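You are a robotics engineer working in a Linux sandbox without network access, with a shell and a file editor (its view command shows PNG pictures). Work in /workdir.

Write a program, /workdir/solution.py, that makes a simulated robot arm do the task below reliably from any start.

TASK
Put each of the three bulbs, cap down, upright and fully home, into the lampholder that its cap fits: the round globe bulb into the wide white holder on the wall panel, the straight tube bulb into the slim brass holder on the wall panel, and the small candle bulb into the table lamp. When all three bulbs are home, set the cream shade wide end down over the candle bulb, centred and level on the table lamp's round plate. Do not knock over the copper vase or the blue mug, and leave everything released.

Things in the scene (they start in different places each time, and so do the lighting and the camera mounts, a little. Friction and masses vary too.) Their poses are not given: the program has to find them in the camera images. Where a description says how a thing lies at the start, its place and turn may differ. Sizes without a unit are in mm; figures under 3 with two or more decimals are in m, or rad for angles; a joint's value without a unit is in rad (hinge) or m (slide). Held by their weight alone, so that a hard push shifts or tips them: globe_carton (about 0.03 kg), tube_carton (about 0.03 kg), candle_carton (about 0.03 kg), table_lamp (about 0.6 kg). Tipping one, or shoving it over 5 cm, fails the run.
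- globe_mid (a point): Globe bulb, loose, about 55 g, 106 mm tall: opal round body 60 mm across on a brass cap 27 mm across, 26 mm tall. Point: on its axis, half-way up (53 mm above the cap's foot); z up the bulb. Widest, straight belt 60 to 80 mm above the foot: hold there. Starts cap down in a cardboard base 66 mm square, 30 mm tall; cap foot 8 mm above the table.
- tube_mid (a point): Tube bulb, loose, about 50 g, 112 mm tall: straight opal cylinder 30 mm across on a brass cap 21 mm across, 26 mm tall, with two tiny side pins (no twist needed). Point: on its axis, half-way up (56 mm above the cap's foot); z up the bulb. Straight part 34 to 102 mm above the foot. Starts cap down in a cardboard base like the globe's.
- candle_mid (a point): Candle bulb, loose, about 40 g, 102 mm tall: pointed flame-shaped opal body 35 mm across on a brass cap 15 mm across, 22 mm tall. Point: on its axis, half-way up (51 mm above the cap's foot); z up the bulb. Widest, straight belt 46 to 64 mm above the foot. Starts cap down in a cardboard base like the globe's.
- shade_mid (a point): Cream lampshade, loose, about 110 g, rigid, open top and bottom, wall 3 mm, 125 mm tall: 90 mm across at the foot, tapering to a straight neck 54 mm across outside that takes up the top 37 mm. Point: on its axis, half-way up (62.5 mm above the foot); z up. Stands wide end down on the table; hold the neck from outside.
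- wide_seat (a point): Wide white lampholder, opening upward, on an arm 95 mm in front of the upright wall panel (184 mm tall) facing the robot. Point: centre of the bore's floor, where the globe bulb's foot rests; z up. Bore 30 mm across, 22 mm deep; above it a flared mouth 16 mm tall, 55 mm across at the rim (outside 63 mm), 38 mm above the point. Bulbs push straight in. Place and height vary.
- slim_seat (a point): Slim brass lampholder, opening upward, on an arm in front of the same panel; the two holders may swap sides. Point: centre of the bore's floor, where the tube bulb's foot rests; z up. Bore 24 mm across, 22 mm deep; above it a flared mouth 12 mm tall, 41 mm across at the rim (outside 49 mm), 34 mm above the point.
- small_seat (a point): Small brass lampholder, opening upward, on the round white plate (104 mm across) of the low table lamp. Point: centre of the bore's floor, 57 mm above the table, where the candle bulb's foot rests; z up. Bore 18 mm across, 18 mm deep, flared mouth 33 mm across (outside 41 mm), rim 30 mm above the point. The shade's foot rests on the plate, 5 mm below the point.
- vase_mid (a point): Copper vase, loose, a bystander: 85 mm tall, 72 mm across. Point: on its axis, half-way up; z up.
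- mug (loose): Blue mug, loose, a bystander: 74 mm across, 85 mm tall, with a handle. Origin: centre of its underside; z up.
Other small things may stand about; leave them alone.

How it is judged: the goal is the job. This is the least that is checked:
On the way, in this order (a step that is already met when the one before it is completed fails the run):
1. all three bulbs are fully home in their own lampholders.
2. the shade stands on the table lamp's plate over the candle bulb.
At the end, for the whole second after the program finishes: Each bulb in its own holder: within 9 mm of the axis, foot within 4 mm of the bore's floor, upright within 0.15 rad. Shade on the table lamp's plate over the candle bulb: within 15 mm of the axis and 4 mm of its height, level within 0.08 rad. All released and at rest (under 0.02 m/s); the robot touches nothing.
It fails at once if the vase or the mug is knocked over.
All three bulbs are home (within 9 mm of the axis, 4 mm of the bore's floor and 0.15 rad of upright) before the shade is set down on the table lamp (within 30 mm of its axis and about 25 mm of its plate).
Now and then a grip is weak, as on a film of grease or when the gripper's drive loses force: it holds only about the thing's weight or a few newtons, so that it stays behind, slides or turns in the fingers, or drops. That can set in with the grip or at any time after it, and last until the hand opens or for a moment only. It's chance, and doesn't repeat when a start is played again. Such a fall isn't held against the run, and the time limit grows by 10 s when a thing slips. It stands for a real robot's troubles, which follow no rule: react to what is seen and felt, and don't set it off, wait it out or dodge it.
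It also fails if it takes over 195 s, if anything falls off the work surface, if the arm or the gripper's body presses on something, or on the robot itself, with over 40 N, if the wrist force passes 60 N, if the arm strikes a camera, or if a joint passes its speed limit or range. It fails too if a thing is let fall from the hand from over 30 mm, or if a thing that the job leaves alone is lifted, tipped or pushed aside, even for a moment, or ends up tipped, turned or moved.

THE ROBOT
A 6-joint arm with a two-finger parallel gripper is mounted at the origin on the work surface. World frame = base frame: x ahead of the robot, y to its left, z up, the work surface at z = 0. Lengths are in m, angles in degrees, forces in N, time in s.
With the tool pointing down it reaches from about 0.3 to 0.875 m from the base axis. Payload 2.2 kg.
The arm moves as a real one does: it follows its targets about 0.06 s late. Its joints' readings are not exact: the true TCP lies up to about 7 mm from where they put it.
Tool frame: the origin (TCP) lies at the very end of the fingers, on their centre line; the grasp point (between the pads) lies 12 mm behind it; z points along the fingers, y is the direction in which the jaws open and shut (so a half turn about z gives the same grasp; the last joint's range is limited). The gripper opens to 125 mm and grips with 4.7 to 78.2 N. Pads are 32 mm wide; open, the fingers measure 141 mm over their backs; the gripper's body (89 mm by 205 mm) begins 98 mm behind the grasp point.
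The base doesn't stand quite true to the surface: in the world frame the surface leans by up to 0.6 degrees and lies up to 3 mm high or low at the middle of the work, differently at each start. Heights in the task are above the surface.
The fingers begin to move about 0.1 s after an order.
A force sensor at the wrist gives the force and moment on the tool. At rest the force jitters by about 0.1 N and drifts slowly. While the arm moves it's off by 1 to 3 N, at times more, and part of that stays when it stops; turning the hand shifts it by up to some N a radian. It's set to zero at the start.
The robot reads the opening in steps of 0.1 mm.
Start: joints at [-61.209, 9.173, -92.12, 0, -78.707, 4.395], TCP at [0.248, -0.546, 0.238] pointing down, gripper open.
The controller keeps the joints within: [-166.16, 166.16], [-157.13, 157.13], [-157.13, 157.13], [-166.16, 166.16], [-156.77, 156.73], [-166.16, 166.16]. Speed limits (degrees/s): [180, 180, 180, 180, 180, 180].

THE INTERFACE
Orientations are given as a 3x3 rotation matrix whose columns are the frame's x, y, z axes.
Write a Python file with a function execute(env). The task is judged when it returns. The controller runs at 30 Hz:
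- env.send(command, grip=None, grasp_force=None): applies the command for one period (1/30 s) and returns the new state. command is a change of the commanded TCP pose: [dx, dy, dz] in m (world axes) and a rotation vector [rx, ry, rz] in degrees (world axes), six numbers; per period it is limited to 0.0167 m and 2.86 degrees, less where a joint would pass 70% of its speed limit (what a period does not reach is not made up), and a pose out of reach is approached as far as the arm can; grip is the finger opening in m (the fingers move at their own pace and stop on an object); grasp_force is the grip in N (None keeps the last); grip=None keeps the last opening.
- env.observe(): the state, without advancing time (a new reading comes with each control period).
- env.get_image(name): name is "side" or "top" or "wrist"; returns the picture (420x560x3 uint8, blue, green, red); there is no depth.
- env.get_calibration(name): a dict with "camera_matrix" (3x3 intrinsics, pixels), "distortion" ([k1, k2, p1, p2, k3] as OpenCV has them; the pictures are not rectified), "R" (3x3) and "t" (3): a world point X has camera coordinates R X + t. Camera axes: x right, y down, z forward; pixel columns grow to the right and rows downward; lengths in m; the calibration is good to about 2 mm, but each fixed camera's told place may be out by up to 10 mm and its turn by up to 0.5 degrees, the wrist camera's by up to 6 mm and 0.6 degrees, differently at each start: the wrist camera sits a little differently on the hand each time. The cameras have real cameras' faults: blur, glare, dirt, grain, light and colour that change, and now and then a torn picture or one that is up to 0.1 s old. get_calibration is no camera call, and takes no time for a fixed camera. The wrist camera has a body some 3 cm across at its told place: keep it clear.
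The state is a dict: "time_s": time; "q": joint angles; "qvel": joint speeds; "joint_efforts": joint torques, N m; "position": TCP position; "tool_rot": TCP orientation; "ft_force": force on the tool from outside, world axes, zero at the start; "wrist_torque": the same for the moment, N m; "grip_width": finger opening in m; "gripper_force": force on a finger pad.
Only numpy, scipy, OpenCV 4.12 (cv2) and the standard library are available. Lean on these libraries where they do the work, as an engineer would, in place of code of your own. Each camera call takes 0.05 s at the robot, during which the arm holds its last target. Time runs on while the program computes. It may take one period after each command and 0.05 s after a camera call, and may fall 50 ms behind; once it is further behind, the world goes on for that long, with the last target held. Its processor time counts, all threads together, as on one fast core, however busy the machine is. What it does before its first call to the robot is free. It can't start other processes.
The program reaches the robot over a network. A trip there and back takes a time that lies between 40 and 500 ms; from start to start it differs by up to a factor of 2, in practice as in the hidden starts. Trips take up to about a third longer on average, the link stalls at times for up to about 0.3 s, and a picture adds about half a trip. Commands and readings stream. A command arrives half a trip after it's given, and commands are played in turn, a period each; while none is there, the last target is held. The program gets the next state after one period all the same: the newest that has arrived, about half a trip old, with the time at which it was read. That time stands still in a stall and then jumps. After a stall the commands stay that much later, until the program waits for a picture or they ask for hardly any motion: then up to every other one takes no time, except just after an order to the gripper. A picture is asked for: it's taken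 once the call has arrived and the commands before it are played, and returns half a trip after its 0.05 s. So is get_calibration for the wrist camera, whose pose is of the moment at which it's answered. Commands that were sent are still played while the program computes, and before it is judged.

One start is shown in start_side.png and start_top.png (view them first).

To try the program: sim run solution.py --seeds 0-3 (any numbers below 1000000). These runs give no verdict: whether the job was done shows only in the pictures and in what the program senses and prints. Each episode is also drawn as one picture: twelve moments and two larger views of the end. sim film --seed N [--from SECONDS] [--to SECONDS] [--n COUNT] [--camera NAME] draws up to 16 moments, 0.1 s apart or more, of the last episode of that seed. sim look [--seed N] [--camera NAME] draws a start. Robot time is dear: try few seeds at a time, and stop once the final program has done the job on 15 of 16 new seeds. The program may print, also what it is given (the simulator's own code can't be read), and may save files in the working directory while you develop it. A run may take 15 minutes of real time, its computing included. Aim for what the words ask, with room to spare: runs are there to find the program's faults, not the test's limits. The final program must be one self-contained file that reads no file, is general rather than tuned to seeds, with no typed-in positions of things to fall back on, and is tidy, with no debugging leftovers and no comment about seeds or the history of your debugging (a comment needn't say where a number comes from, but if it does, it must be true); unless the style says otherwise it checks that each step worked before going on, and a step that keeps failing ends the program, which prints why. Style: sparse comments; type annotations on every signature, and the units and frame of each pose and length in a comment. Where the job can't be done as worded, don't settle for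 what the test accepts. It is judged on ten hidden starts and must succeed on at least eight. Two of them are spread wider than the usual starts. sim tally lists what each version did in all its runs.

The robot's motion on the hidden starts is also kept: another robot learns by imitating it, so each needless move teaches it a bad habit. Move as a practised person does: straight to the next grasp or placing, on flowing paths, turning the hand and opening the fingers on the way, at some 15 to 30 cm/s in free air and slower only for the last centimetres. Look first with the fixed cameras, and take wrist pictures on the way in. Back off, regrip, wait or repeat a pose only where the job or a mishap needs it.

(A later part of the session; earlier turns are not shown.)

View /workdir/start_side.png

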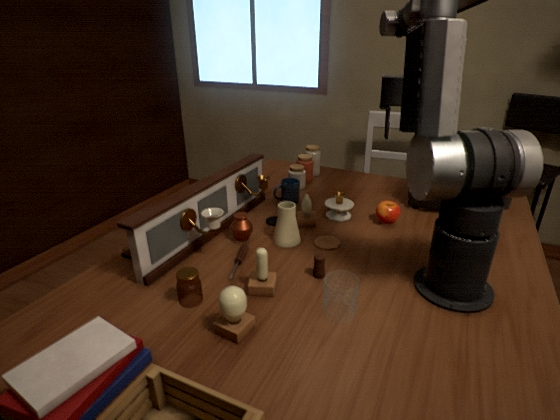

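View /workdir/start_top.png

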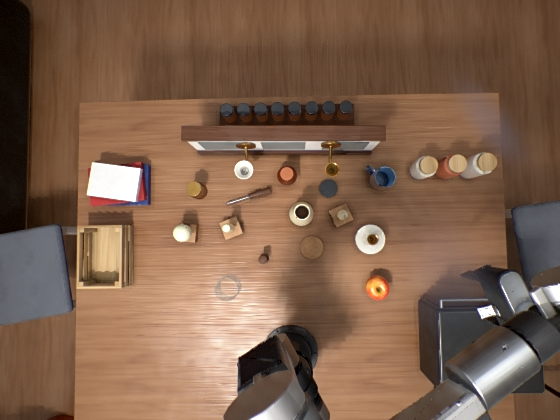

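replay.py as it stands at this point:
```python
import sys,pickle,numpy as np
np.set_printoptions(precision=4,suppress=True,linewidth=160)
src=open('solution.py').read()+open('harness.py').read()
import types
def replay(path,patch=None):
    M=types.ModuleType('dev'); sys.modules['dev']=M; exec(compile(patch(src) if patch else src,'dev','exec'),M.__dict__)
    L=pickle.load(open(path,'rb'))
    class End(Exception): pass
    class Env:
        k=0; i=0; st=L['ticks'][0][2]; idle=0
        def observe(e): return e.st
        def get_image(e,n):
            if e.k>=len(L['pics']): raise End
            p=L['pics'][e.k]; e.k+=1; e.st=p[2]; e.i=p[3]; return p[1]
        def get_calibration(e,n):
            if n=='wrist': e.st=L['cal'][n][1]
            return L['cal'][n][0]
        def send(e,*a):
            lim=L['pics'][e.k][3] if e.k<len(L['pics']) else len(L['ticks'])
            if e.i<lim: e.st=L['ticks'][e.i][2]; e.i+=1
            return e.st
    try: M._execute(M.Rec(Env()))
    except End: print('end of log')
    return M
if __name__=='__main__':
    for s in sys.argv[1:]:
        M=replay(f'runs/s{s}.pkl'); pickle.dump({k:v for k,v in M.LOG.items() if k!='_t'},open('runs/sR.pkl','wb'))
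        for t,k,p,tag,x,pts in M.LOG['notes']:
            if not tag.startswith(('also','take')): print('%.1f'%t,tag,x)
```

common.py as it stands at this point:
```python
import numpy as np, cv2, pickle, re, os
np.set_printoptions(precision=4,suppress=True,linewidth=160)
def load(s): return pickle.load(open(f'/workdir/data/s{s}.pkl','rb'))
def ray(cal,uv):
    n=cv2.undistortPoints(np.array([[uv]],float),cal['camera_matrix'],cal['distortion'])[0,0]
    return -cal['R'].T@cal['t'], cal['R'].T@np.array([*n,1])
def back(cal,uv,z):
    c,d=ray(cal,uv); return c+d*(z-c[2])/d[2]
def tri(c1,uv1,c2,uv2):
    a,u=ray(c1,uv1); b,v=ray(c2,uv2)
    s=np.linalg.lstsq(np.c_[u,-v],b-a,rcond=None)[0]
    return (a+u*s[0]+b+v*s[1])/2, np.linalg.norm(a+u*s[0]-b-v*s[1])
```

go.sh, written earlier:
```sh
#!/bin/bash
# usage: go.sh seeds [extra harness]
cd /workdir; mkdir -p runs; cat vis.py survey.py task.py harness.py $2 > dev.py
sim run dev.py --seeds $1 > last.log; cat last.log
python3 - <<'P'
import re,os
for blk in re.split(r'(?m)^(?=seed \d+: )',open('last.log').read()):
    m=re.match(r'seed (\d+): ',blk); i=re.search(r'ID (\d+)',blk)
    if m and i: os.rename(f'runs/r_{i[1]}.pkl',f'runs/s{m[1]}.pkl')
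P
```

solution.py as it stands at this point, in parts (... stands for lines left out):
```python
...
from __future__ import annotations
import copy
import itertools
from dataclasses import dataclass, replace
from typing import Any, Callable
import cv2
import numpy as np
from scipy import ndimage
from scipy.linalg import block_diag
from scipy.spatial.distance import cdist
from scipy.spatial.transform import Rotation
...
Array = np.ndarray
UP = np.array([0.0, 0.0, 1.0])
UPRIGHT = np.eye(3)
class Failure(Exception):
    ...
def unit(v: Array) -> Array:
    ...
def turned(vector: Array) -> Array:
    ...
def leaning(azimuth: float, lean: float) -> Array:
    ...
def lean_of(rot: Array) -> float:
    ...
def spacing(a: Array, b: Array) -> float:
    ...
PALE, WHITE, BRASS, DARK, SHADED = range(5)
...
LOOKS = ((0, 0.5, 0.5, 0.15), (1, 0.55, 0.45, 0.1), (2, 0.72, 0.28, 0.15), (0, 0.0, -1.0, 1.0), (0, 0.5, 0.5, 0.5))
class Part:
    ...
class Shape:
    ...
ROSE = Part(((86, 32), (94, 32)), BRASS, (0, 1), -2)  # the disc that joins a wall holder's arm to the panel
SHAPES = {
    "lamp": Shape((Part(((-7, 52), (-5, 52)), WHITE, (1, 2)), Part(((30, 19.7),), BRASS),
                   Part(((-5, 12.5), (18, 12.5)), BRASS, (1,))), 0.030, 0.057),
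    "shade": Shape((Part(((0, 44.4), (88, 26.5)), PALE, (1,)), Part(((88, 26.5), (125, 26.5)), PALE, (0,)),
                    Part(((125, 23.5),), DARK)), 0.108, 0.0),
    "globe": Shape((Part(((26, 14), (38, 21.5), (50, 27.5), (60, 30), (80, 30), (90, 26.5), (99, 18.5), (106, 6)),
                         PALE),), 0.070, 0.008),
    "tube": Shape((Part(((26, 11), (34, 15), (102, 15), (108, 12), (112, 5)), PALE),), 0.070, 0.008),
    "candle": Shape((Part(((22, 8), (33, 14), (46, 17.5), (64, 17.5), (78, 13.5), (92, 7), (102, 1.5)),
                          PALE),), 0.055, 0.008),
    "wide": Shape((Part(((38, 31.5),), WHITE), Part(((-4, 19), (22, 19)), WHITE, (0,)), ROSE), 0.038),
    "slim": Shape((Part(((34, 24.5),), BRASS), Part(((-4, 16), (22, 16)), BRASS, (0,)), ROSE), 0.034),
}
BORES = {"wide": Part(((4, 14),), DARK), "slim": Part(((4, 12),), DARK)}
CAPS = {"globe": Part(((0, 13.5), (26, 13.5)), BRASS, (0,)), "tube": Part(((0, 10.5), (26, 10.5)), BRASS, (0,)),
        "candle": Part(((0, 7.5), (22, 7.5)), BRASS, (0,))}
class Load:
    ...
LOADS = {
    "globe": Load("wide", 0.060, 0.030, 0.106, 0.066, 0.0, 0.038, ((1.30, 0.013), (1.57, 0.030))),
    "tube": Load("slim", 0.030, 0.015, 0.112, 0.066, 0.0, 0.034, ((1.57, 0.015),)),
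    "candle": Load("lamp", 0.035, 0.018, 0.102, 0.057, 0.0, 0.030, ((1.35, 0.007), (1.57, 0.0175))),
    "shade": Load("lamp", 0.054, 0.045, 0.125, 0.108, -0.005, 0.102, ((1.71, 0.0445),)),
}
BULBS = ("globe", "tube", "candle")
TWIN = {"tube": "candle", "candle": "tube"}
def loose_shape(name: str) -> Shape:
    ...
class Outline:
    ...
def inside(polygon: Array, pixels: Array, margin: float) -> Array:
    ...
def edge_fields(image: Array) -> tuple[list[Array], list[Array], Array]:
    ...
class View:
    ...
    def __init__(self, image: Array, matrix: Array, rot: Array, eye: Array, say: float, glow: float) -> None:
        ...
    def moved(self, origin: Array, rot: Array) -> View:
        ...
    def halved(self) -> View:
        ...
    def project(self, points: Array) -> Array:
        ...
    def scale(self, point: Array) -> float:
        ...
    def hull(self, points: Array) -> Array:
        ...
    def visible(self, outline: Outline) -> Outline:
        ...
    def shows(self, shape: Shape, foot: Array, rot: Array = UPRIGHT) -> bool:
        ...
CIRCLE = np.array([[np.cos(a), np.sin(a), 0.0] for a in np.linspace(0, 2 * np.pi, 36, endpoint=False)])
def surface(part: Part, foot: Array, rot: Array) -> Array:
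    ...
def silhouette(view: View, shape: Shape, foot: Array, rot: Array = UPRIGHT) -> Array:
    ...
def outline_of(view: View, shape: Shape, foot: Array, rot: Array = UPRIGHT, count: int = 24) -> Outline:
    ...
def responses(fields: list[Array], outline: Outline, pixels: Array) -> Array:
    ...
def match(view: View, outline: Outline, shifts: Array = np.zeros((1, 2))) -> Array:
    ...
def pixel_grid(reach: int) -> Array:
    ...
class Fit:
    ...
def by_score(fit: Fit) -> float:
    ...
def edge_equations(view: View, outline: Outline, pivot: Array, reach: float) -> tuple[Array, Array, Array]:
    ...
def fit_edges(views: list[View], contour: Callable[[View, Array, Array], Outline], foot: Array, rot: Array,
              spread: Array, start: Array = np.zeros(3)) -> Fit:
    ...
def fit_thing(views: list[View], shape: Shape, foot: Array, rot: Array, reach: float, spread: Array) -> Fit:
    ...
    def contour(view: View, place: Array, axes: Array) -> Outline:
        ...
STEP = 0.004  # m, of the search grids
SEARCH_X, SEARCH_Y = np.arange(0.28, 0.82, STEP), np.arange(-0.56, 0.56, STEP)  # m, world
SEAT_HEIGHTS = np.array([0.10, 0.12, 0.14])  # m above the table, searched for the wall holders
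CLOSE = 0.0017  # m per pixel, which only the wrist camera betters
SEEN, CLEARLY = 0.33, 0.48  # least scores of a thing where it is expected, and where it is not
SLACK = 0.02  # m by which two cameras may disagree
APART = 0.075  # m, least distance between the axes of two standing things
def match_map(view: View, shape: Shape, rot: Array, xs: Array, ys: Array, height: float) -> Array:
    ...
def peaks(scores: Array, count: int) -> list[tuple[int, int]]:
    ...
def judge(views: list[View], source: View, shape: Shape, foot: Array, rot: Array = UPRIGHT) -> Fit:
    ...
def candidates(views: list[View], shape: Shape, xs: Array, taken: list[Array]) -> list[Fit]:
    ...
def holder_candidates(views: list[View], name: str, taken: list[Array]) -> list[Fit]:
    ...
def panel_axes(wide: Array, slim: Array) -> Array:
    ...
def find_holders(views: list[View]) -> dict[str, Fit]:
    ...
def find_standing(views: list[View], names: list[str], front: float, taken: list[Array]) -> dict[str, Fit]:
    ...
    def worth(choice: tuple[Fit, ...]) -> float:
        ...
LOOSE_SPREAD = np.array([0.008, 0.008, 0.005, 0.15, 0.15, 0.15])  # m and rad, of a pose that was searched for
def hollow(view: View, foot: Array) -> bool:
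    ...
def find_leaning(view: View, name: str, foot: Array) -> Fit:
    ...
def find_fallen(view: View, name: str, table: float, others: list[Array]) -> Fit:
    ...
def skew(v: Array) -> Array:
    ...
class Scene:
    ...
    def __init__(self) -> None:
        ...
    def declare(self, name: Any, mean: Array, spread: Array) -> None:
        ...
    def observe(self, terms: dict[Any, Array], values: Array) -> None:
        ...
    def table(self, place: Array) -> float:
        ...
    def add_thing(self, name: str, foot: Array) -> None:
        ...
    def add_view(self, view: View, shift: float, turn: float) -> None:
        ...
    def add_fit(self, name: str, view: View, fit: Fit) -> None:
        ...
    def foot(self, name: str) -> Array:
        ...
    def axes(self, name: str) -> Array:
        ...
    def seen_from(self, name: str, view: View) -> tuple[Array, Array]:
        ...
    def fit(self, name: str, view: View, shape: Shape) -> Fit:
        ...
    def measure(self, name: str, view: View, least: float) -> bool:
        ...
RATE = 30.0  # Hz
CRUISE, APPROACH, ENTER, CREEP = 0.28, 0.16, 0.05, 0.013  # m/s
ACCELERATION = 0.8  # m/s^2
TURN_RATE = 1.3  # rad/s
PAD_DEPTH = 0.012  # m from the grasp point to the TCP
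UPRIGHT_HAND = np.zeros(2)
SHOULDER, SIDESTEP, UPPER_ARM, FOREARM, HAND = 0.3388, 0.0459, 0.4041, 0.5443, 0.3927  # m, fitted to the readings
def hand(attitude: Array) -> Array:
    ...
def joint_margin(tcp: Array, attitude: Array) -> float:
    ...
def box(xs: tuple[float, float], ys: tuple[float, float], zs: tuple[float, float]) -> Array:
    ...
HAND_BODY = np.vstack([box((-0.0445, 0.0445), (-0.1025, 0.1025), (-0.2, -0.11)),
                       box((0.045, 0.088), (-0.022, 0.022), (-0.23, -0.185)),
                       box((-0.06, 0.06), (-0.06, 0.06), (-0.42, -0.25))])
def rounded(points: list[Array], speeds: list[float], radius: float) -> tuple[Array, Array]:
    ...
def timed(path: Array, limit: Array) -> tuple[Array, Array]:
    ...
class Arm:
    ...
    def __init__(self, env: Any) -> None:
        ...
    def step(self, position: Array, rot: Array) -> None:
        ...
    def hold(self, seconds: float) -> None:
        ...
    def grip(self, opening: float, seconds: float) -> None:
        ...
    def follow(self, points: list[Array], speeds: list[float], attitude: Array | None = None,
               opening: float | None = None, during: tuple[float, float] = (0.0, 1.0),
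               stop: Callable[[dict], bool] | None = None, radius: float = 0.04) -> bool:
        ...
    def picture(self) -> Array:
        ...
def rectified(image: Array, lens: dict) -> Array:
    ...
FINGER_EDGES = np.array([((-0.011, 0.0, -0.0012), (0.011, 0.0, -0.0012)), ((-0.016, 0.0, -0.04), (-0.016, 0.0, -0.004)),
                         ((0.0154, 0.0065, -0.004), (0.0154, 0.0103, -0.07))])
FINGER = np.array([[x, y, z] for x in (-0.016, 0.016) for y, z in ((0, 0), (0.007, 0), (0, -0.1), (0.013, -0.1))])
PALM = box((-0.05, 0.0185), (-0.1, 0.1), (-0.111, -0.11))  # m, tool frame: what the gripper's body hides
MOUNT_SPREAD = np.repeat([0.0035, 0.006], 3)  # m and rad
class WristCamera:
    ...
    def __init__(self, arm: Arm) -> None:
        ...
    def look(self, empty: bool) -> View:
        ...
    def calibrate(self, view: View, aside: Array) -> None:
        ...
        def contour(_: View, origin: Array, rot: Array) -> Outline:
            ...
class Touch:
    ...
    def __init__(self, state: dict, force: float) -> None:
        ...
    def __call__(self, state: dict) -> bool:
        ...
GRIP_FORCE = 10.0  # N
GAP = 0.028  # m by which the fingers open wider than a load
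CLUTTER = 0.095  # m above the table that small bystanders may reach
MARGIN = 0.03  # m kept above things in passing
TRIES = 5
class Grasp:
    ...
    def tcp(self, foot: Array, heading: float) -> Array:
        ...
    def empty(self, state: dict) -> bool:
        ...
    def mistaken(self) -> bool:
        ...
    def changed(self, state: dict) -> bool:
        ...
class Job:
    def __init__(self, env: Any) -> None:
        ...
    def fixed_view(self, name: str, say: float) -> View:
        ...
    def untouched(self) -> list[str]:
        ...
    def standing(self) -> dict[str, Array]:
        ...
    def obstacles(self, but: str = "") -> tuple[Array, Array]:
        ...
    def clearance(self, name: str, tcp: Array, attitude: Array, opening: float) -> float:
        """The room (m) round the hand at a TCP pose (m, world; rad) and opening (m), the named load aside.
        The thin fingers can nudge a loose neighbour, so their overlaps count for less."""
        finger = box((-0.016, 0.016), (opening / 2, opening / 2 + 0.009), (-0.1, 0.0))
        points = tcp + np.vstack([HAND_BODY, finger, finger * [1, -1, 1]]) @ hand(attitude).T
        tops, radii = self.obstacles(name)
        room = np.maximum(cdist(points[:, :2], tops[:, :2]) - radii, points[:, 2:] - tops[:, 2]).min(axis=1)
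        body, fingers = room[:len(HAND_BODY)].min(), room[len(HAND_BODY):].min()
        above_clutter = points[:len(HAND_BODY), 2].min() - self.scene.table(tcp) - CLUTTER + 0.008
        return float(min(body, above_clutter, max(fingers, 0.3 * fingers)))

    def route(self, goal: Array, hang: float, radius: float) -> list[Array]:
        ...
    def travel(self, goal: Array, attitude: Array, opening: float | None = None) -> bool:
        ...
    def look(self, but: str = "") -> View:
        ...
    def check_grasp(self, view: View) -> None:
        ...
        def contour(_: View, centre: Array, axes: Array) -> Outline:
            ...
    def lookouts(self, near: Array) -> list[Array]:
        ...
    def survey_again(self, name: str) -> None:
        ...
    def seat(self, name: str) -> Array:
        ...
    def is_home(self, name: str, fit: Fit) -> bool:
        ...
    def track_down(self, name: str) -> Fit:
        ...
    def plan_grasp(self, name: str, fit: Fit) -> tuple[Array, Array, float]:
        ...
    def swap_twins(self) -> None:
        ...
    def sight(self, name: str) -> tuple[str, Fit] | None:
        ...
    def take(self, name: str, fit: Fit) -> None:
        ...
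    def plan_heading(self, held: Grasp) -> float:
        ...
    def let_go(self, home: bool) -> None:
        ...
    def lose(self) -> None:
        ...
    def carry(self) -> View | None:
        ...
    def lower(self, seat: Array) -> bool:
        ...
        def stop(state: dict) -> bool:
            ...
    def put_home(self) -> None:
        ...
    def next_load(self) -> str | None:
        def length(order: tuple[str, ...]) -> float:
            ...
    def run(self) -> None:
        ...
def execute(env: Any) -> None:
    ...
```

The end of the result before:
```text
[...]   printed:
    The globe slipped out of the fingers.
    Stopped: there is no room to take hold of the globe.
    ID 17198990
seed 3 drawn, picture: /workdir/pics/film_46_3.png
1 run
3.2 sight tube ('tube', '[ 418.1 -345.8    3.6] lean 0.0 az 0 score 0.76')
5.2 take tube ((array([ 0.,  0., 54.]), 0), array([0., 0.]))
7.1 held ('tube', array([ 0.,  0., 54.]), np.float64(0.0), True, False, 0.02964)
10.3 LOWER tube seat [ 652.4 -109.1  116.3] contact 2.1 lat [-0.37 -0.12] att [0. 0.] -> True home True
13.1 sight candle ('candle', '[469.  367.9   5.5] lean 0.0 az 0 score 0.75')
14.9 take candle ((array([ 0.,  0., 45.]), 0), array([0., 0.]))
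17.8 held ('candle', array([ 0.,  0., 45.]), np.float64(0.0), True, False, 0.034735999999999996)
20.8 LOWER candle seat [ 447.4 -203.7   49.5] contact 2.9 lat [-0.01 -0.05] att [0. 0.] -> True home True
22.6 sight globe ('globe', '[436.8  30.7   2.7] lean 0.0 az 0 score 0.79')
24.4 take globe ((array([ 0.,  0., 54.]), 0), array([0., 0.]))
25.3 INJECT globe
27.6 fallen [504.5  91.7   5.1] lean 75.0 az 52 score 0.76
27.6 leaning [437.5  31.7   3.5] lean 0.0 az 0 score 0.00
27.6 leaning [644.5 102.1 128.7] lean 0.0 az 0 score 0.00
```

```bash
cd /workdir; cat > t12.py <<'E'
from replay import *
def patch(s):
    s=s.replace("        return float(min(body, above_clutter,","        k=np.argmin(room[:len(HAND_BODY)]); d=np.maximum(cdist(points[:, :2], tops[:, :2]) - radii, points[:, 2:] - tops[:, 2])[k]\n        if abs(attitude[0])>.01: print(np.degrees(attitude).round(),tcp,'body %.3f fing %.3f clut %.3f'%(body,fingers,above_clutter),HAND_BODY[k],tops[np.argmin(d)])\n        return float(min(body, above_clutter,")
    return s
replay('runs/s%s.pkl'%sys.argv[1],patch)
E
python3 t12.py 3
```

```text
[20.  0.] [ 0.4235 -0.3617  0.0619] body 0.121 fing 0.060 clut 0.085 [-0.0445 -0.1025 -0.11  ] [ 0.4532 -0.2171  0.0514]
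[-20.   0.] [ 0.4235 -0.3617  0.0619] body 0.121 fing 0.062 clut 0.085 [-0.0445 -0.1025 -0.11  ] [ 0.4532 -0.2171  0.0514]
[45.  0.] [ 0.4235 -0.3617  0.0619] body 0.121 fing 0.066 clut 0.085 [-0.0445 -0.1025 -0.11  ] [ 0.4532 -0.2171  0.0514]
[-45.   0.] [ 0.4235 -0.3617  0.0619] body 0.121 fing 0.060 clut 0.085 [-0.0445 -0.1025 -0.11  ] [ 0.4532 -0.2171  0.0514]
[70.  0.] [ 0.4235 -0.3617  0.0619] body 0.121 fing 0.078 clut 0.085 [ 0.     -0.1025 -0.11  ] [ 0.4532 -0.2171  0.0514]
[-70.   0.] [ 0.4235 -0.3617  0.0619] body 0.121 fing 0.067 clut 0.085 [-0.0445 -0.1025 -0.11  ] [ 0.4532 -0.2171  0.0514]
[90.  0.] [ 0.4235 -0.3617  0.0619] body 0.121 fing 0.077 clut 0.085 [ 0.0445 -0.1025 -0.11  ] [ 0.4532 -0.2171  0.0514]
[-90.   0.] [ 0.4235 -0.3617  0.0619] body 0.121 fing 0.077 clut 0.085 [-0.0445 -0.1025 -0.11  ] [ 0.4532 -0.2171  0.0514]
[120.   0.] [ 0.4235 -0.3617  0.0619] body 0.121 fing 0.063 clut 0.085 [ 0.0445 -0.0569 -0.11  ] [ 0.4532 -0.2171  0.0514]
[-120.    0.] [ 0.4235 -0.3617  0.0619] body 0.121 fing 0.073 clut 0.085 [-0.0445 -0.0797 -0.11  ] [ 0.4532 -0.2171  0.0514]
[20.  0.] [ 0.4235 -0.3617  0.0689] body 0.128 fing 0.060 clut 0.092 [-0.0445 -0.1025 -0.11  ] [ 0.4532 -0.2171  0.0514]
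[-20.   0.] [ 0.4235 -0.3617  0.0689] body 0.128 fing 0.062 clut 0.092 [-0.0445 -0.1025 -0.11  ] [ 0.4532 -0.2171  0.0514]
[45.  0.] [ 0.4235 -0.3617  0.0689] body 0.128 fing 0.066 clut 0.092 [-0.0445 -0.1025 -0.11  ] [ 0.4532 -0.2171  0.0514]
[-45.   0.] [ 0.4235 -0.3617  0.0689] body 0.128 fing 0.060 clut 0.092 [-0.0445 -0.1025 -0.11  ] [ 0.4532 -0.2171  0.0514]
[70.  0.] [ 0.4235 -0.3617  0.0689] body 0.128 fing 0.078 clut 0.092 [ 0.     -0.1025 -0.11  ] [ 0.4532 -0.2171  0.0514]
[-70.   0.] [ 0.4235 -0.3617  0.0689] body 0.128 fing 0.067 clut 0.092 [-0.0445 -0.1025 -0.11  ] [ 0.4532 -0.2171  0.0514]
[90.  0.] [ 0.4235 -0.3617  0.0689] body 0.128 fing 0.077 clut 0.092 [ 0.0445 -0.1025 -0.11  ] [ 0.4532 -0.2171  0.0514]
[-90.   0.] [ 0.4235 -0.3617  0.0689] body 0.128 fing 0.077 clut 0.092 [-0.0445 -0.1025 -0.11  ] [ 0.4532 -0.2171  0.0514]
[120.   0.] [ 0.4235 -0.3617  0.0689] body 0.128 fing 0.063 clut 0.092 [ 0.0223 -0.0569 -0.11  ] [ 0.4532 -0.2171  0.0514]
[-120.    0.] [ 0.4235 -0.3617  0.0689] body 0.128 fing 0.073 clut 0.092 [-0.0445 -0.1025 -0.11  ] [ 0.4532 -0.2171  0.0514]
[20.  0.] [ 0.4181 -0.3458  0.0576] body 0.120 fing 0.055 clut 0.084 [-0.0445 -0.1025 -0.11  ] [ 0.4472 -0.2056  0.0477]
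[-20.   0.] [ 0.4181 -0.3458  0.0576] body 0.120 fing 0.057 clut 0.084 [-0.0445 -0.1025 -0.11  ] [ 0.4472 -0.2056  0.0477]
[45.  0.] [ 0.4181 -0.3458  0.0576] body 0.120 fing 0.061 clut 0.084 [-0.0445 -0.1025 -0.11  ] [ 0.4472 -0.2056  0.0477]
[-45.   0.] [ 0.4181 -0.3458  0.0576] body 0.120 fing 0.055 clut 0.084 [-0.0445 -0.1025 -0.11  ] [ 0.4472 -0.2056  0.0477]
[70.  0.] [ 0.4181 -0.3458  0.0576] body 0.120 fing 0.074 clut 0.084 [ 0.     -0.1025 -0.11  ] [ 0.4472 -0.2056  0.0477]
[-70.   0.] [ 0.4181 -0.3458  0.0576] body 0.120 fing 0.062 clut 0.084 [-0.0445 -0.1025 -0.11  ] [ 0.4472 -0.2056  0.0477]
[90.  0.] [ 0.4181 -0.3458  0.0576] body 0.120 fing 0.072 clut 0.084 [ 0.0445 -0.1025 -0.11  ] [ 0.4472 -0.2056  0.0477]
[-90.   0.] [ 0.4181 -0.3458  0.0576] body 0.120 fing 0.072 clut 0.084 [-0.0445 -0.1025 -0.11  ] [ 0.4472 -0.2056  0.0477]
[120.   0.] [ 0.4181 -0.3458  0.0576] body 0.120 fing 0.058 clut 0.084 [ 0.0445 -0.0569 -0.11  ] [ 0.4472 -0.2056  0.0477]
[-120.    0.] [ 0.4181 -0.3458  0.0576] body 0.120 fing 0.069 clut 0.084 [-0.0445 -0.0797 -0.11  ] [ 0.4472 -0.2056  0.0477]
[20.  0.] [ 0.4181 -0.3458  0.0646] body 0.127 fing 0.055 clut 0.091 [-0.0445 -0.1025 -0.11  ] [ 0.4472 -0.2056  0.0477]
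[-20.   0.] [ 0.4181 -0.3458  0.0646] body 0.127 fing 0.057 clut 0.091 [-0.0445 -0.1025 -0.11  ] [ 0.4472 -0.2056  0.0477]
[45.  0.] [ 0.4181 -0.3458  0.0646] body 0.127 fing 0.061 clut 0.091 [-0.0445 -0.1025 -0.11  ] [ 0.4472 -0.2056  0.0477]
[-45.   0.] [ 0.4181 -0.3458  0.0646] body 0.127 fing 0.055 clut 0.091 [-0.0445 -0.1025 -0.11  ] [ 0.4472 -0.2056  0.0477]
[70.  0.] [ 0.4181 -0.3458  0.0646] body 0.127 fing 0.074 clut 0.091 [ 0.     -0.1025 -0.11  ] [ 0.4472 -0.2056  0.0477]
[-70.   0.] [ 0.4181 -0.3458  0.0646] body 0.127 fing 0.062 clut 0.091 [-0.0445 -0.1025 -0.11  ] [ 0.4472 -0.2056  0.0477]
[90.  0.] [ 0.4181 -0.3458  0.0646] body 0.127 fing 0.072 clut 0.091 [ 0.0223 -0.1025 -0.11  ] [ 0.4472 -0.2056  0.0477]
[-90.   0.] [ 0.4181 -0.3458  0.0646] body 0.127 fing 0.072 clut 0.091 [-0.0445 -0.1025 -0.11  ] [ 0.4472 -0.2056  0.0477]
[120.   0.] [ 0.4181 -0.3458  0.0646] body 0.127 fing 0.058 clut 0.091 [ 0.0223 -0.0569 -0.11  ] [ 0.4472 -0.2056  0.0477]
[-120.    0.] [ 0.4181 -0.3458  0.0646] body 0.127 fing 0.069 clut 0.091 [-0.0445 -0.1025 -0.11  ] [ 0.4472 -0.2056  0.0477]
[20.  0.] [0.4726 0.3733 0.0493] body 0.038 fing 0.102 clut 0.076 [-0.0222  0.1025 -0.11  ] [0.5153 0.2023 0.1208]
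[-20.   0.] [0.4726 0.3733 0.0493] body 0.038 fing 0.101 clut 0.076 [ 0.0445  0.1025 -0.11  ] [0.5153 0.2023 0.1208]
[45.  0.] [0.4726 0.3733 0.0493] body 0.038 fing 0.100 clut 0.076 [-0.0445  0.1025 -0.11  ] [0.5153 0.2023 0.1208]
[-45.   0.] [0.4726 0.3733 0.0493] body 0.069 fing 0.108 clut 0.076 [ 0.0445  0.0797 -0.1325] [0.5153 0.2023 0.1208]
[70.  0.] [0.4726 0.3733 0.0493] body 0.064 fing 0.107 clut 0.076 [-0.0445  0.1025 -0.1325] [0.5153 0.2023 0.1208]
[-70.   0.] [0.4726 0.3733 0.0493] body 0.093 fing 0.121 clut 0.076 [ 0.0445  0.0114 -0.155 ] [0.5153 0.2023 0.1208]
[90.  0.] [0.4726 0.3733 0.0493] body 0.089 fing 0.117 clut 0.076 [-0.0445  0.0342 -0.155 ] [0.5153 0.2023 0.1208]
[-90.   0.] [0.4726 0.3733 0.0493] body 0.089 fing 0.117 clut 0.076 [ 0.0445 -0.0342 -0.155 ] [0.5153 0.2023 0.1208]
[120.   0.] [0.4726 0.3733 0.0493] body 0.087 fing 0.116 clut 0.076 [-0.0445 -0.0569 -0.155 ] [0.5153 0.2023 0.1208]
[20.  0.] [0.4726 0.3733 0.0563] body 0.045 fing 0.102 clut 0.083 [-0.0445  0.1025 -0.11  ] [0.5153 0.2023 0.1208]
[-20.   0.] [0.4726 0.3733 0.0563] body 0.045 fing 0.101 clut 0.083 [ 0.0445  0.1025 -0.11  ] [0.5153 0.2023 0.1208]
[45.  0.] [0.4726 0.3733 0.0563] body 0.045 fing 0.100 clut 0.083 [-0.0445  0.1025 -0.11  ] [0.5153 0.2023 0.1208]
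[-45.   0.] [0.4726 0.3733 0.0563] body 0.069 fing 0.108 clut 0.083 [ 0.0445  0.0797 -0.1325] [0.5153 0.2023 0.1208]
[70.  0.] [0.4726 0.3733 0.0563] body 0.064 fing 0.107 clut 0.083 [-0.0445  0.1025 -0.11  ] [0.5153 0.2023 0.1208]
[-70.   0.] [0.4726 0.3733 0.0563] body 0.093 fing 0.121 clut 0.083 [ 0.0445  0.0114 -0.155 ] [0.5153 0.2023 0.1208]
[90.  0.] [0.4726 0.3733 0.0563] body 0.089 fing 0.117 clut 0.083 [-0.0445  0.0342 -0.1325] [0.5153 0.2023 0.1208]
[-90.   0.] [0.4726 0.3733 0.0563] body 0.089 fing 0.117 clut 0.083 [ 0.0445 -0.0342 -0.1325] [0.5153 0.2023 0.1208]
[120.   0.] [0.4726 0.3733 0.0563] body 0.087 fing 0.116 clut 0.083 [-0.0445 -0.0569 -0.1325] [0.5153 0.2023 0.1208]
[20.  0.] [0.469  0.3679 0.0505] body 0.039 fing 0.097 clut 0.076 [-0.0445  0.1025 -0.11  ] [0.5141 0.2035 0.1216]
[-20.   0.] [0.469  0.3679 0.0505] body 0.039 fing 0.095 clut 0.076 [ 0.0445  0.1025 -0.11  ] [0.5141 0.2035 0.1216]
[45.  0.] [0.469  0.3679 0.0505] body 0.039 fing 0.094 clut 0.076 [-0.0445  0.1025 -0.11  ] [0.5141 0.2035 0.1216]
[-45.   0.] [0.469  0.3679 0.0505] body 0.066 fing 0.103 clut 0.076 [ 0.0445  0.0797 -0.1325] [0.5141 0.2035 0.1216]
[70.  0.] [0.469  0.3679 0.0505] body 0.057 fing 0.101 clut 0.076 [-0.0445  0.1025 -0.11  ] [0.5141 0.2035 0.1216]
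[-70.   0.] [0.469  0.3679 0.0505] body 0.087 fing 0.116 clut 0.076 [ 0.0445  0.0114 -0.155 ] [0.5141 0.2035 0.1216]
[90.  0.] [0.469  0.3679 0.0505] body 0.082 fing 0.111 clut 0.076 [-0.0445  0.0342 -0.1325] [0.5141 0.2035 0.1216]
[-90.   0.] [0.469  0.3679 0.0505] body 0.082 fing 0.111 clut 0.076 [ 0.0445 -0.0342 -0.1325] [0.5141 0.2035 0.1216]
[120.   0.] [0.469  0.3679 0.0505] body 0.083 fing 0.111 clut 0.076 [-0.0445 -0.0342 -0.1325] [0.5141 0.2035 0.1216]
[20.  0.] [0.469  0.3679 0.0575] body 0.046 fing 0.097 clut 0.083 [-0.0445  0.1025 -0.11  ] [0.5141 0.2035 0.1216]
[-20.   0.] [0.469  0.3679 0.0575] body 0.046 fing 0.095 clut 0.083 [ 0.0445  0.0797 -0.11  ] [0.5141 0.2035 0.1216]
[45.  0.] [0.469  0.3679 0.0575] body 0.046 fing 0.094 clut 0.083 [-0.0445  0.0797 -0.11  ] [0.5141 0.2035 0.1216]
[-45.   0.] [0.469  0.3679 0.0575] body 0.066 fing 0.103 clut 0.083 [ 0.0445  0.0797 -0.11  ] [0.5141 0.2035 0.1216]
[70.  0.] [0.469  0.3679 0.0575] body 0.057 fing 0.101 clut 0.083 [-0.0445  0.1025 -0.11  ] [0.5141 0.2035 0.1216]
[-70.   0.] [0.469  0.3679 0.0575] body 0.087 fing 0.116 clut 0.083 [ 0.0445  0.0114 -0.1325] [0.5141 0.2035 0.1216]
[90.  0.] [0.469  0.3679 0.0575] body 0.082 fing 0.111 clut 0.083 [-0.0445  0.0342 -0.1325] [0.5141 0.2035 0.1216]
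[-90.   0.] [0.469  0.3679 0.0575] body 0.082 fing 0.111 clut 0.083 [ 0.0445 -0.0342 -0.1325] [0.5141 0.2035 0.1216]
[120.   0.] [0.469  0.3679 0.0575] body 0.083 fing 0.111 clut 0.083 [-0.0445 -0.0342 -0.1325] [0.5141 0.2035 0.1216]
[20.  0.] [0.4358 0.0321 0.058 ] body 0.055 fing 0.107 clut 0.085 [ 0.0445 -0.1025 -0.11  ] [0.5138 0.2035 0.1213]
[-20.   0.] [0.4358 0.0321 0.058 ] body 0.048 fing 0.102 clut 0.085 [ 0.0223 -0.1025 -0.11  ] [0.5138 0.2035 0.1213]
[45.  0.] [0.4358 0.0321 0.058 ] body 0.094 fing 0.123 clut 0.085 [ 0.0445 -0.0569 -0.155 ] [0.5138 0.2035 0.1213]
[-45.   0.] [0.4358 0.0321 0.058 ] body 0.047 fing 0.100 clut 0.085 [-0.0445 -0.1025 -0.11  ] [0.5138 0.2035 0.1213]
[70.  0.] [0.4358 0.0321 0.058 ] body 0.085 fing 0.135 clut 0.085 [ 0.0445  0.1025 -0.1775] [0.6453 0.1024 0.1673]
[-70.   0.] [0.4358 0.0321 0.058 ] body 0.057 fing 0.107 clut 0.085 [-0.0445 -0.1025 -0.11  ] [0.5138 0.2035 0.1213]
[90.  0.] [0.4358 0.0321 0.058 ] body 0.078 fing 0.120 clut 0.085 [ 0.0445  0.1025 -0.1775] [0.6453 0.1024 0.1673]
[-90.   0.] [0.4358 0.0321 0.058 ] body 0.078 fing 0.120 clut 0.085 [-0.0445 -0.1025 -0.1775] [0.6453 0.1024 0.1673]
[120.   0.] [0.4358 0.0321 0.058 ] body 0.047 fing 0.103 clut 0.085 [ 0.0445  0.1025 -0.11  ] [0.5138 0.2035 0.1213]
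[-120.    0.] [0.4358 0.0321 0.058 ] body 0.097 fing 0.135 clut 0.085 [-0.0445 -0.1025 -0.2   ] [0.6453 0.1024 0.1673]
[20.  0.] [0.4358 0.0321 0.065 ] body 0.055 fing 0.107 clut 0.092 [ 0.0445 -0.1025 -0.11  ] [0.5138 0.2035 0.1213]
[-20.   0.] [0.4358 0.0321 0.065 ] body 0.054 fing 0.102 clut 0.092 [ 0.     -0.1025 -0.11  ] [0.5138 0.2035 0.1213]
[45.  0.] [0.4358 0.0321 0.065 ] body 0.094 fing 0.123 clut 0.092 [ 0.0445 -0.0569 -0.1325] [0.5138 0.2035 0.1213]
[-45.   0.] [0.4358 0.0321 0.065 ] body 0.054 fing 0.100 clut 0.092 [-0.0445 -0.1025 -0.11  ] [0.5138 0.2035 0.1213]
[70.  0.] [0.4358 0.0321 0.065 ] body 0.085 fing 0.135 clut 0.092 [ 0.0445  0.1025 -0.1775] [0.6453 0.1024 0.1673]
[-70.   0.] [0.4358 0.0321 0.065 ] body 0.057 fing 0.107 clut 0.092 [-0.0445 -0.1025 -0.11  ] [0.5138 0.2035 0.1213]
[90.  0.] [0.4358 0.0321 0.065 ] body 0.078 fing 0.120 clut 0.092 [ 0.0445  0.1025 -0.1775] [0.6453 0.1024 0.1673]
[-90.   0.] [0.4358 0.0321 0.065 ] body 0.078 fing 0.120 clut 0.092 [-0.0445 -0.1025 -0.1775] [0.6453 0.1024 0.1673]
[120.   0.] [0.4358 0.0321 0.065 ] body 0.054 fing 0.103 clut 0.092 [ 0.0445  0.1025 -0.11  ] [0.5138 0.2035 0.1213]
[-120.    0.] [0.4358 0.0321 0.065 ] body 0.097 fing 0.135 clut 0.092 [-0.0445 -0.1025 -0.1775] [0.6453 0.1024 0.1673]
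[20.  0.] [0.4368 0.0307 0.0567] body 0.052 fing 0.105 clut 0.085 [ 0.0445 -0.1025 -0.11  ] [0.5108 0.2023 0.1206]
[-20.   0.] [0.4368 0.0307 0.0567] body 0.047 fing 0.101 clut 0.085 [ 0.     -0.1025 -0.11  ] [0.5108 0.2023 0.1206]
[45.  0.] [0.4368 0.0307 0.0567] body 0.092 fing 0.121 clut 0.085 [ 0.0445 -0.0797 -0.155 ] [0.5108 0.2023 0.1206]
[-45.   0.] [0.4368 0.0307 0.0567] body 0.046 fing 0.099 clut 0.085 [-0.0445 -0.1025 -0.11  ] [0.5108 0.2023 0.1206]
[70.  0.] [0.4368 0.0307 0.0567] body 0.084 fing 0.135 clut 0.085 [ 0.0445  0.1025 -0.1775] [0.6446 0.1022 0.1667]
[-70.   0.] [0.4368 0.0307 0.0567] body 0.057 fing 0.107 clut 0.085 [-0.0445 -0.1025 -0.11  ] [0.5108 0.2023 0.1206]
[90.  0.] [0.4368 0.0307 0.0567] body 0.077 fing 0.120 clut 0.085 [ 0.0445  0.1025 -0.1775] [0.6446 0.1022 0.1667]
[-90.   0.] [0.4368 0.0307 0.0567] body 0.077 fing 0.120 clut 0.085 [-0.0445 -0.1025 -0.1775] [0.6446 0.1022 0.1667]
[120.   0.] [0.4368 0.0307 0.0567] body 0.046 fing 0.102 clut 0.085 [ 0.0445  0.1025 -0.11  ] [0.5108 0.2023 0.1206]
[-120.    0.] [0.4368 0.0307 0.0567] body 0.096 fing 0.132 clut 0.085 [-0.0445 -0.1025 -0.2   ] [0.6446 0.1022 0.1667]
[20.  0.] [0.4368 0.0307 0.0637] body 0.053 fing 0.105 clut 0.092 [ 0.0445 -0.1025 -0.11  ] [0.5108 0.2023 0.1206]
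[-20.   0.] [0.4368 0.0307 0.0637] body 0.053 fing 0.101 clut 0.092 [-0.0222 -0.1025 -0.11  ] [0.5108 0.2023 0.1206]
[45.  0.] [0.4368 0.0307 0.0637] body 0.092 fing 0.121 clut 0.092 [ 0.0445 -0.0797 -0.1325] [0.5108 0.2023 0.1206]
[-45.   0.] [0.4368 0.0307 0.0637] body 0.053 fing 0.099 clut 0.092 [-0.0445 -0.1025 -0.11  ] [0.5108 0.2023 0.1206]
[70.  0.] [0.4368 0.0307 0.0637] body 0.084 fing 0.135 clut 0.092 [ 0.0445  0.1025 -0.1775] [0.6446 0.1022 0.1667]
[-70.   0.] [0.4368 0.0307 0.0637] body 0.057 fing 0.107 clut 0.092 [-0.0445 -0.1025 -0.11  ] [0.5108 0.2023 0.1206]
[90.  0.] [0.4368 0.0307 0.0637] body 0.077 fing 0.120 clut 0.092 [ 0.0445  0.1025 -0.1775] [0.6446 0.1022 0.1667]
[-90.   0.] [0.4368 0.0307 0.0637] body 0.077 fing 0.120 clut 0.092 [-0.0445 -0.1025 -0.1775] [0.6446 0.1022 0.1667]
[120.   0.] [0.4368 0.0307 0.0637] body 0.053 fing 0.102 clut 0.092 [ 0.0445  0.1025 -0.11  ] [0.5108 0.2023 0.1206]
[-120.    0.] [0.4368 0.0307 0.0637] body 0.096 fing 0.132 clut 0.092 [-0.0445 -0.1025 -0.1775] [0.6446 0.1022 0.1667]
The globe slipped out of the fingers.
[ 52. -43.] [0.5387 0.1355 0.0134] body -0.027 fing -0.021 clut -0.019 [-0.0445  0.1025 -0.11  ] [0.6464 0.1012 0.1634]
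[ 52. -36.] [0.5394 0.1365 0.0124] body -0.023 fing -0.022 clut -0.007 [-0.0222  0.1025 -0.11  ] [0.6464 0.1012 0.1634]
[ 52. -28.] [0.5402 0.1375 0.0116] body -0.027 fing -0.022 clut 0.004 [-0.0222  0.1025 -0.11  ] [0.6464 0.1012 0.1634]
[ 52. -21.] [0.5411 0.1385 0.011 ] body -0.026 fing -0.022 clut 0.015 [ 0.      0.1025 -0.11  ] [0.6464 0.1012 0.1634]
[-128.   21.] [0.5411 0.1385 0.011 ] body -0.026 fing -0.022 clut 0.015 [ 0.     -0.1025 -0.11  ] [0.6464 0.1012 0.1634]
[ 52. -14.] [0.542  0.1397 0.0105] body -0.024 fing -0.022 clut 0.024 [ 0.      0.1025 -0.1325] [0.6464 0.1012 0.1634]
[-128.   14.] [0.542  0.1397 0.0105] body -0.024 fing -0.022 clut 0.024 [ 0.     -0.1025 -0.1325] [0.6464 0.1012 0.1634]
[52. -7.] [0.5429 0.1409 0.0103] body -0.028 fing -0.022 clut 0.032 [ 0.0223  0.1025 -0.11  ] [0.6464 0.1012 0.1634]
[-128.    7.] [0.5429 0.1409 0.0103] body -0.028 fing -0.022 clut 0.032 [-0.0222 -0.1025 -0.11  ] [0.6464 0.1012 0.1634]
[52.  0.] [0.5438 0.1421 0.0102] body -0.022 fing -0.019 clut 0.037 [ 0.0223  0.1025 -0.11  ] [0.6464 0.1012 0.1634]
[-128.   -0.] [0.5438 0.1421 0.0102] body -0.022 fing -0.019 clut 0.037 [-0.0222 -0.1025 -0.11  ] [0.6464 0.1012 0.1634]
[52.  8.] [0.5447 0.1432 0.0103] body -0.028 fing -0.020 clut 0.031 [ 0.0445  0.1025 -0.11  ] [0.6464 0.1012 0.1634]
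[-128.   -8.] [0.5447 0.1432 0.0103] body -0.028 fing -0.020 clut 0.031 [-0.0445 -0.1025 -0.11  ] [0.6464 0.1012 0.1634]
[52. 15.] [0.5456 0.1444 0.0106] body -0.018 fing -0.020 clut 0.023 [ 0.0445  0.1025 -0.11  ] [0.6464 0.1012 0.1634]
[-128.  -15.] [0.5456 0.1444 0.0106] body -0.018 fing -0.020 clut 0.023 [-0.0445 -0.1025 -0.11  ] [0.6464 0.1012 0.1634]
[ 52. -43.] [0.5416 0.1393 0.0185] body -0.023 fing -0.022 clut -0.014 [-0.0445  0.1025 -0.11  ] [0.6464 0.1012 0.1634]
[ 52. -36.] [0.5419 0.1397 0.0181] body -0.025 fing -0.021 clut -0.001 [-0.0445  0.1025 -0.11  ] [0.6464 0.1012 0.1634]
[ 52. -28.] [0.5423 0.1401 0.0178] body -0.028 fing -0.022 clut 0.011 [-0.0222  0.1025 -0.11  ] [0.6464 0.1012 0.1634]
[ 52. -21.] [0.5426 0.1405 0.0175] body -0.024 fing -0.022 clut 0.021 [ 0.      0.1025 -0.11  ] [0.6464 0.1012 0.1634]
[-128.   21.] [0.5426 0.1405 0.0175] body -0.024 fing -0.022 clut 0.021 [ 0.     -0.1025 -0.11  ] [0.6464 0.1012 0.1634]
[ 52. -14.] [0.543  0.141  0.0173] body -0.025 fing -0.022 clut 0.031 [ 0.      0.1025 -0.11  ] [0.6464 0.1012 0.1634]
[-128.   14.] [0.543  0.141  0.0173] body -0.025 fing -0.022 clut 0.031 [ 0.     -0.1025 -0.11  ] [0.6464 0.1012 0.1634]
[52. -7.] [0.5434 0.1415 0.0172] body -0.027 fing -0.022 clut 0.039 [ 0.0223  0.1025 -0.11  ] [0.6464 0.1012 0.1634]
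[-128.    7.] [0.5434 0.1415 0.0172] body -0.027 fing -0.022 clut 0.039 [-0.0222 -0.1025 -0.11  ] [0.6464 0.1012 0.1634]
[52.  0.] [0.5438 0.142  0.0172] body -0.022 fing -0.019 clut 0.044 [ 0.0223  0.1025 -0.11  ] [0.6464 0.1012 0.1634]
[-128.   -0.] [0.5438 0.142  0.0172] body -0.022 fing -0.019 clut 0.044 [-0.0222 -0.1025 -0.11  ] [0.6464 0.1012 0.1634]
[52.  8.] [0.5442 0.1425 0.0172] body -0.028 fing -0.019 clut 0.038 [ 0.0445  0.1025 -0.11  ] [0.6464 0.1012 0.1634]
[-128.   -8.] [0.5442 0.1425 0.0172] body -0.028 fing -0.019 clut 0.038 [-0.0445 -0.1025 -0.11  ] [0.6464 0.1012 0.1634]
[52. 15.] [0.5445 0.143  0.0174] body -0.016 fing -0.019 clut 0.029 [ 0.0445  0.1025 -0.11  ] [0.6464 0.1012 0.1634]
[-128.  -15.] [0.5445 0.143  0.0174] body -0.016 fing -0.019 clut 0.029 [-0.0445 -0.1025 -0.11  ] [0.6464 0.1012 0.1634]
Stopped: there is no room to take hold of the globe.
```

```bash
cd /workdir; cp runs/s3.pkl old/drop3b.pkl; cat > brief.py <<'E'
from common import *
import sys
for s in sys.argv[1:]:
    L=pickle.load(open(f'runs/s{s}.pkl','rb')); print('== seed',s)
    for t,k,p,tag,x,pts in L['notes']:
        if tag.startswith('sight'): print('  %.1f'%t,tag,x[-12:-2] if x!='None' else x,end=' |')
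        elif tag=='held':
            if 'True, False' not in x: print('  HELD',x)
        elif tag.startswith('LOWER'): print(' ',x[x.index('contact'):])
        elif not tag.startswith(('also','take','survey')): print('  %.1f'%t,tag,x)
    T=[x for x in L['ticks']]; weak=[x[2]['time_s'] for a,x in zip(T,T[3:]) if .5<x[2]['gripper_force']<7 and .5<a[2]['gripper_force']<7]
    if weak: print('  WEAK FORCE',weak[0],weak[-1])
E
./go.sh 32-39 | grep -v -e printed -e ID -e drawn; python3 brief.py $(seq 32 39)
```

```text
seed 32: ran (44.25 s, 2.59 s of it while the program computed)
  peaks (forces smoothed over 0.04 s; joint_speed as a share of its limit): {'wrist_N': 22.69, 'joint_speed': 0.31}
    Done: three bulbs home, shade on the lamp.
seed 33: ran (46.53 s, 3.08 s of it while the program computed)
  peaks (forces smoothed over 0.04 s; joint_speed as a share of its limit): {'wrist_N': 22.46, 'joint_speed': 0.32}
    The shade slipped out of the fingers.
    Done: three bulbs home, shade on the lamp.
seed 34: ran (44.53 s, 2.83 s of it while the program computed)
  peaks (forces smoothed over 0.04 s; joint_speed as a share of its limit): {'wrist_N': 20.6, 'joint_speed': 0.29}
    Done: three bulbs home, shade on the lamp.
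seed 35: ran (59.85 s, 3.39 s of it while the program computed)
  peaks (forces smoothed over 0.04 s; joint_speed as a share of its limit): {'wrist_N': 18.49, 'joint_speed': 0.28}
    Done: three bulbs home, shade on the lamp.
seed 36: ran (49.55 s, 2.41 s of it while the program computed)
  peaks (forces smoothed over 0.04 s; joint_speed as a share of its limit): {'wrist_N': 19.31, 'joint_speed': 0.25}
    The candle slipped out of the fingers.
    The candle slipped out of the fingers.
    Done: three bulbs home, shade on the lamp.
seed 37: ran (40.48 s, 3.12 s of it while the program computed)
  peaks (forces smoothed over 0.04 s; joint_speed as a share of its limit): {'wrist_N': 19.29, 'joint_speed': 0.24}
    Done: three bulbs home, shade on the lamp.
seed 38: ran (42.67 s, 2.33 s of it while the program computed)
  peaks (forces smoothed over 0.04 s; joint_speed as a share of its limit): {'wrist_N': 21.66, 'joint_speed': 0.31}
    Done: three bulbs home, shade on the lamp.
seed 39: ran (42.66 s, 1.98 s of it while the program computed)
  peaks (forces smoothed over 0.04 s; joint_speed as a share of its limit): {'wrist_N': 21.86, 'joint_speed': 0.3}
    Done: three bulbs home, shade on the lamp.
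8 run
== seed 32
  4.1 sight candle score 0.68 |  contact -0.1 lat [-0.01  0.01] att [0. 0.] -> True home True
  13.1 sight tube score 0.65 |  contact -2.2 lat [0.09 0.01] att [0. 0.] -> True home True
  22.5 sight globe score 0.64 |  contact 0.2 lat [-0.    0.04] att [0. 0.] -> True home True
  32.2 sight shade score 0.69 |  contact -0.6 lat [-0.01 -0.02] att [0. 0.] -> True home True
== seed 33
  3.8 sight globe score 0.72 |  contact 1.5 lat [-0.39 -0.21] att [0. 0.] -> True home True
  14.1 sight candle score 0.44 |  contact 0.1 lat [ 0.05 -0.02] att [0. 0.] -> True home True
  23.6 sight tube score 0.44 |  contact 4.1 lat [-0.01 -0.01] att [0. 0.] -> True home True
  32.6 sight shade score 0.68 |  36.5 leaning [425.5 217.   -2.4] lean 0.8 az 6 score 0.68
  36.5 tracked shade [425.5 217.   -2.4] lean 0.8 az 6 score 0.68
  contact 1.8 lat [0.01 0.01] att [0. 0.] -> True home True
== seed 34
  4.0 sight candle score 0.63 |  contact 6.2 lat [-0.16 -0.15] att [0. 0.] -> True home True
  13.9 sight tube score 0.62 |  contact 15.1 lat [0.42 0.56] att [0. 0.] -> True home False
  22.0 leaning [663.2  94.3 105.9] lean 1.9 az -155 score 0.71
  22.0 tracked tube [663.2  94.3 105.9] lean 1.9 az -155 score 0.71
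  24.7 sight globe score 0.74 |  contact 2.2 lat [0.   0.01] att [0. 0.] -> True home True
  33.8 sight shade score 0.71 |  contact -1.1 lat [-0.01  0.01] att [0. 0.] -> True home True
== seed 35
  5.6 sight tube score 0.39 |  contact 7.4 lat [0.01 0.  ] att [0. 0.] -> True home True
  14.5 sight globe score 0.69 |  contact 1.1 lat [-0.02  0.02] att [0. 0.] -> True home True
  24.7 sight candle score 0.44 |  contact -0.5 lat [-0.01  0.03] att [0. 0.] -> True home True
  34.0 sight shade score 0.54 |  HELD ('shade', array([-44.8,   0. ,  94.6]), np.float64(20.4), False, False, 0.05304)
  contact 32.4 lat [0.03 0.82] att [ 0. 20.] -> False home False
  HELD ('shade', array([-44.8,   0. ,  94.6]), np.float64(20.4), False, False, 0.05304)
  contact None lat None att [ 0. 20.] -> True home False
  49.7 leaning [ 422.9 -161.4   47.3] lean 0.7 az -71 score 0.45
  49.7 tracked shade [ 422.9 -161.4   47.3] lean 0.7 az -71 score 0.45
  contact -0.6 lat [-0.02 -0.01] att [0. 0.] -> True home True
== seed 36
  4.5 sight candle score 0.59 |  8.3 leaning [487.3 -15.4  10.7] lean 0.6 az 163 score 0.53
  8.3 tracked candle [487.3 -15.4  10.7] lean 0.6 az 163 score 0.53
  11.8 leaning [487.1 -15.6  10.9] lean 0.5 az 178 score 0.55
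  11.8 tracked candle [487.1 -15.6  10.9] lean 0.5 az 178 score 0.55
  contact 2.9 lat [ 0.06 -0.27] att [0. 0.] -> True home True
  20.6 sight globe score 0.75 |  contact 1.8 lat [-0.52  0.01] att [0. 0.] -> True home True
  29.6 sight tube score 0.72 |  contact 16.6 lat [0.41 0.56] att [0. 0.] -> True home False
  37.2 leaning [651.1 113.5 119.4] lean 1.2 az -137 score 0.71
  37.2 tracked tube [651.1 113.5 119.4] lean 1.2 az -137 score 0.71
  39.2 sight shade score 0.67 |  contact -0.3 lat [ 0.   -0.01] att [0. 0.] -> True home True
  WEAK FORCE 7.0833 10.9083
== seed 37
  4.6 sight tube score 0.56 |  contact 7.9 lat [ 0.48 -0.42] att [0. 0.] -> True home True
  12.3 sight globe score 0.63 |  contact 3.1 lat [ 0.01 -0.03] att [0. 0.] -> True home True
  21.6 sight candle score 0.57 |  contact -0.4 lat [-0.09  0.33] att [0. 0.] -> True home True
  30.6 sight shade score 0.57 |  contact 1.2 lat [-0.    0.01] att [0. 0.] -> True home True
== seed 38
  4.2 sight tube score 0.72 |  contact 2.7 lat [-1.62  0.14] att [0. 0.] -> True home False
  12.9 leaning [ 570.9 -173.7  119.1] lean 0.5 az -67 score 0.72
  12.9 tracked tube [ 570.9 -173.7  119.1] lean 0.5 az -67 score 0.72
  15.0 sight candle score 0.59 |  contact 1.4 lat [ 0.02 -0.07] att [0. 0.] -> True home True
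  24.3 sight globe score 0.69 |  contact 3.9 lat [0.01 0.  ] att [0. 0.] -> True home True
  32.7 sight shade score 0.62 |  contact -1.9 lat [-0.    0.02] att [0. 0.] -> True home True
  WEAK FORCE 6.8 6.8
== seed 39
  4.4 sight tube score 0.72 |  contact 6.0 lat [-0.22 -0.05] att [0. 0.] -> True home True
  14.4 sight globe score 0.75 |  contact 2.1 lat [-0.1   0.15] att [0. 0.] -> True home True
  24.2 sight candle score 0.75 |  contact -0.2 lat [-0.01 -0.02] att [0. 0.] -> True home True
  33.1 sight shade score 0.76 |  contact 3.5 lat [-0.02  0.  ] att [0. 0.] -> True home True
  WEAK FORCE 7.0833 7.1417
```

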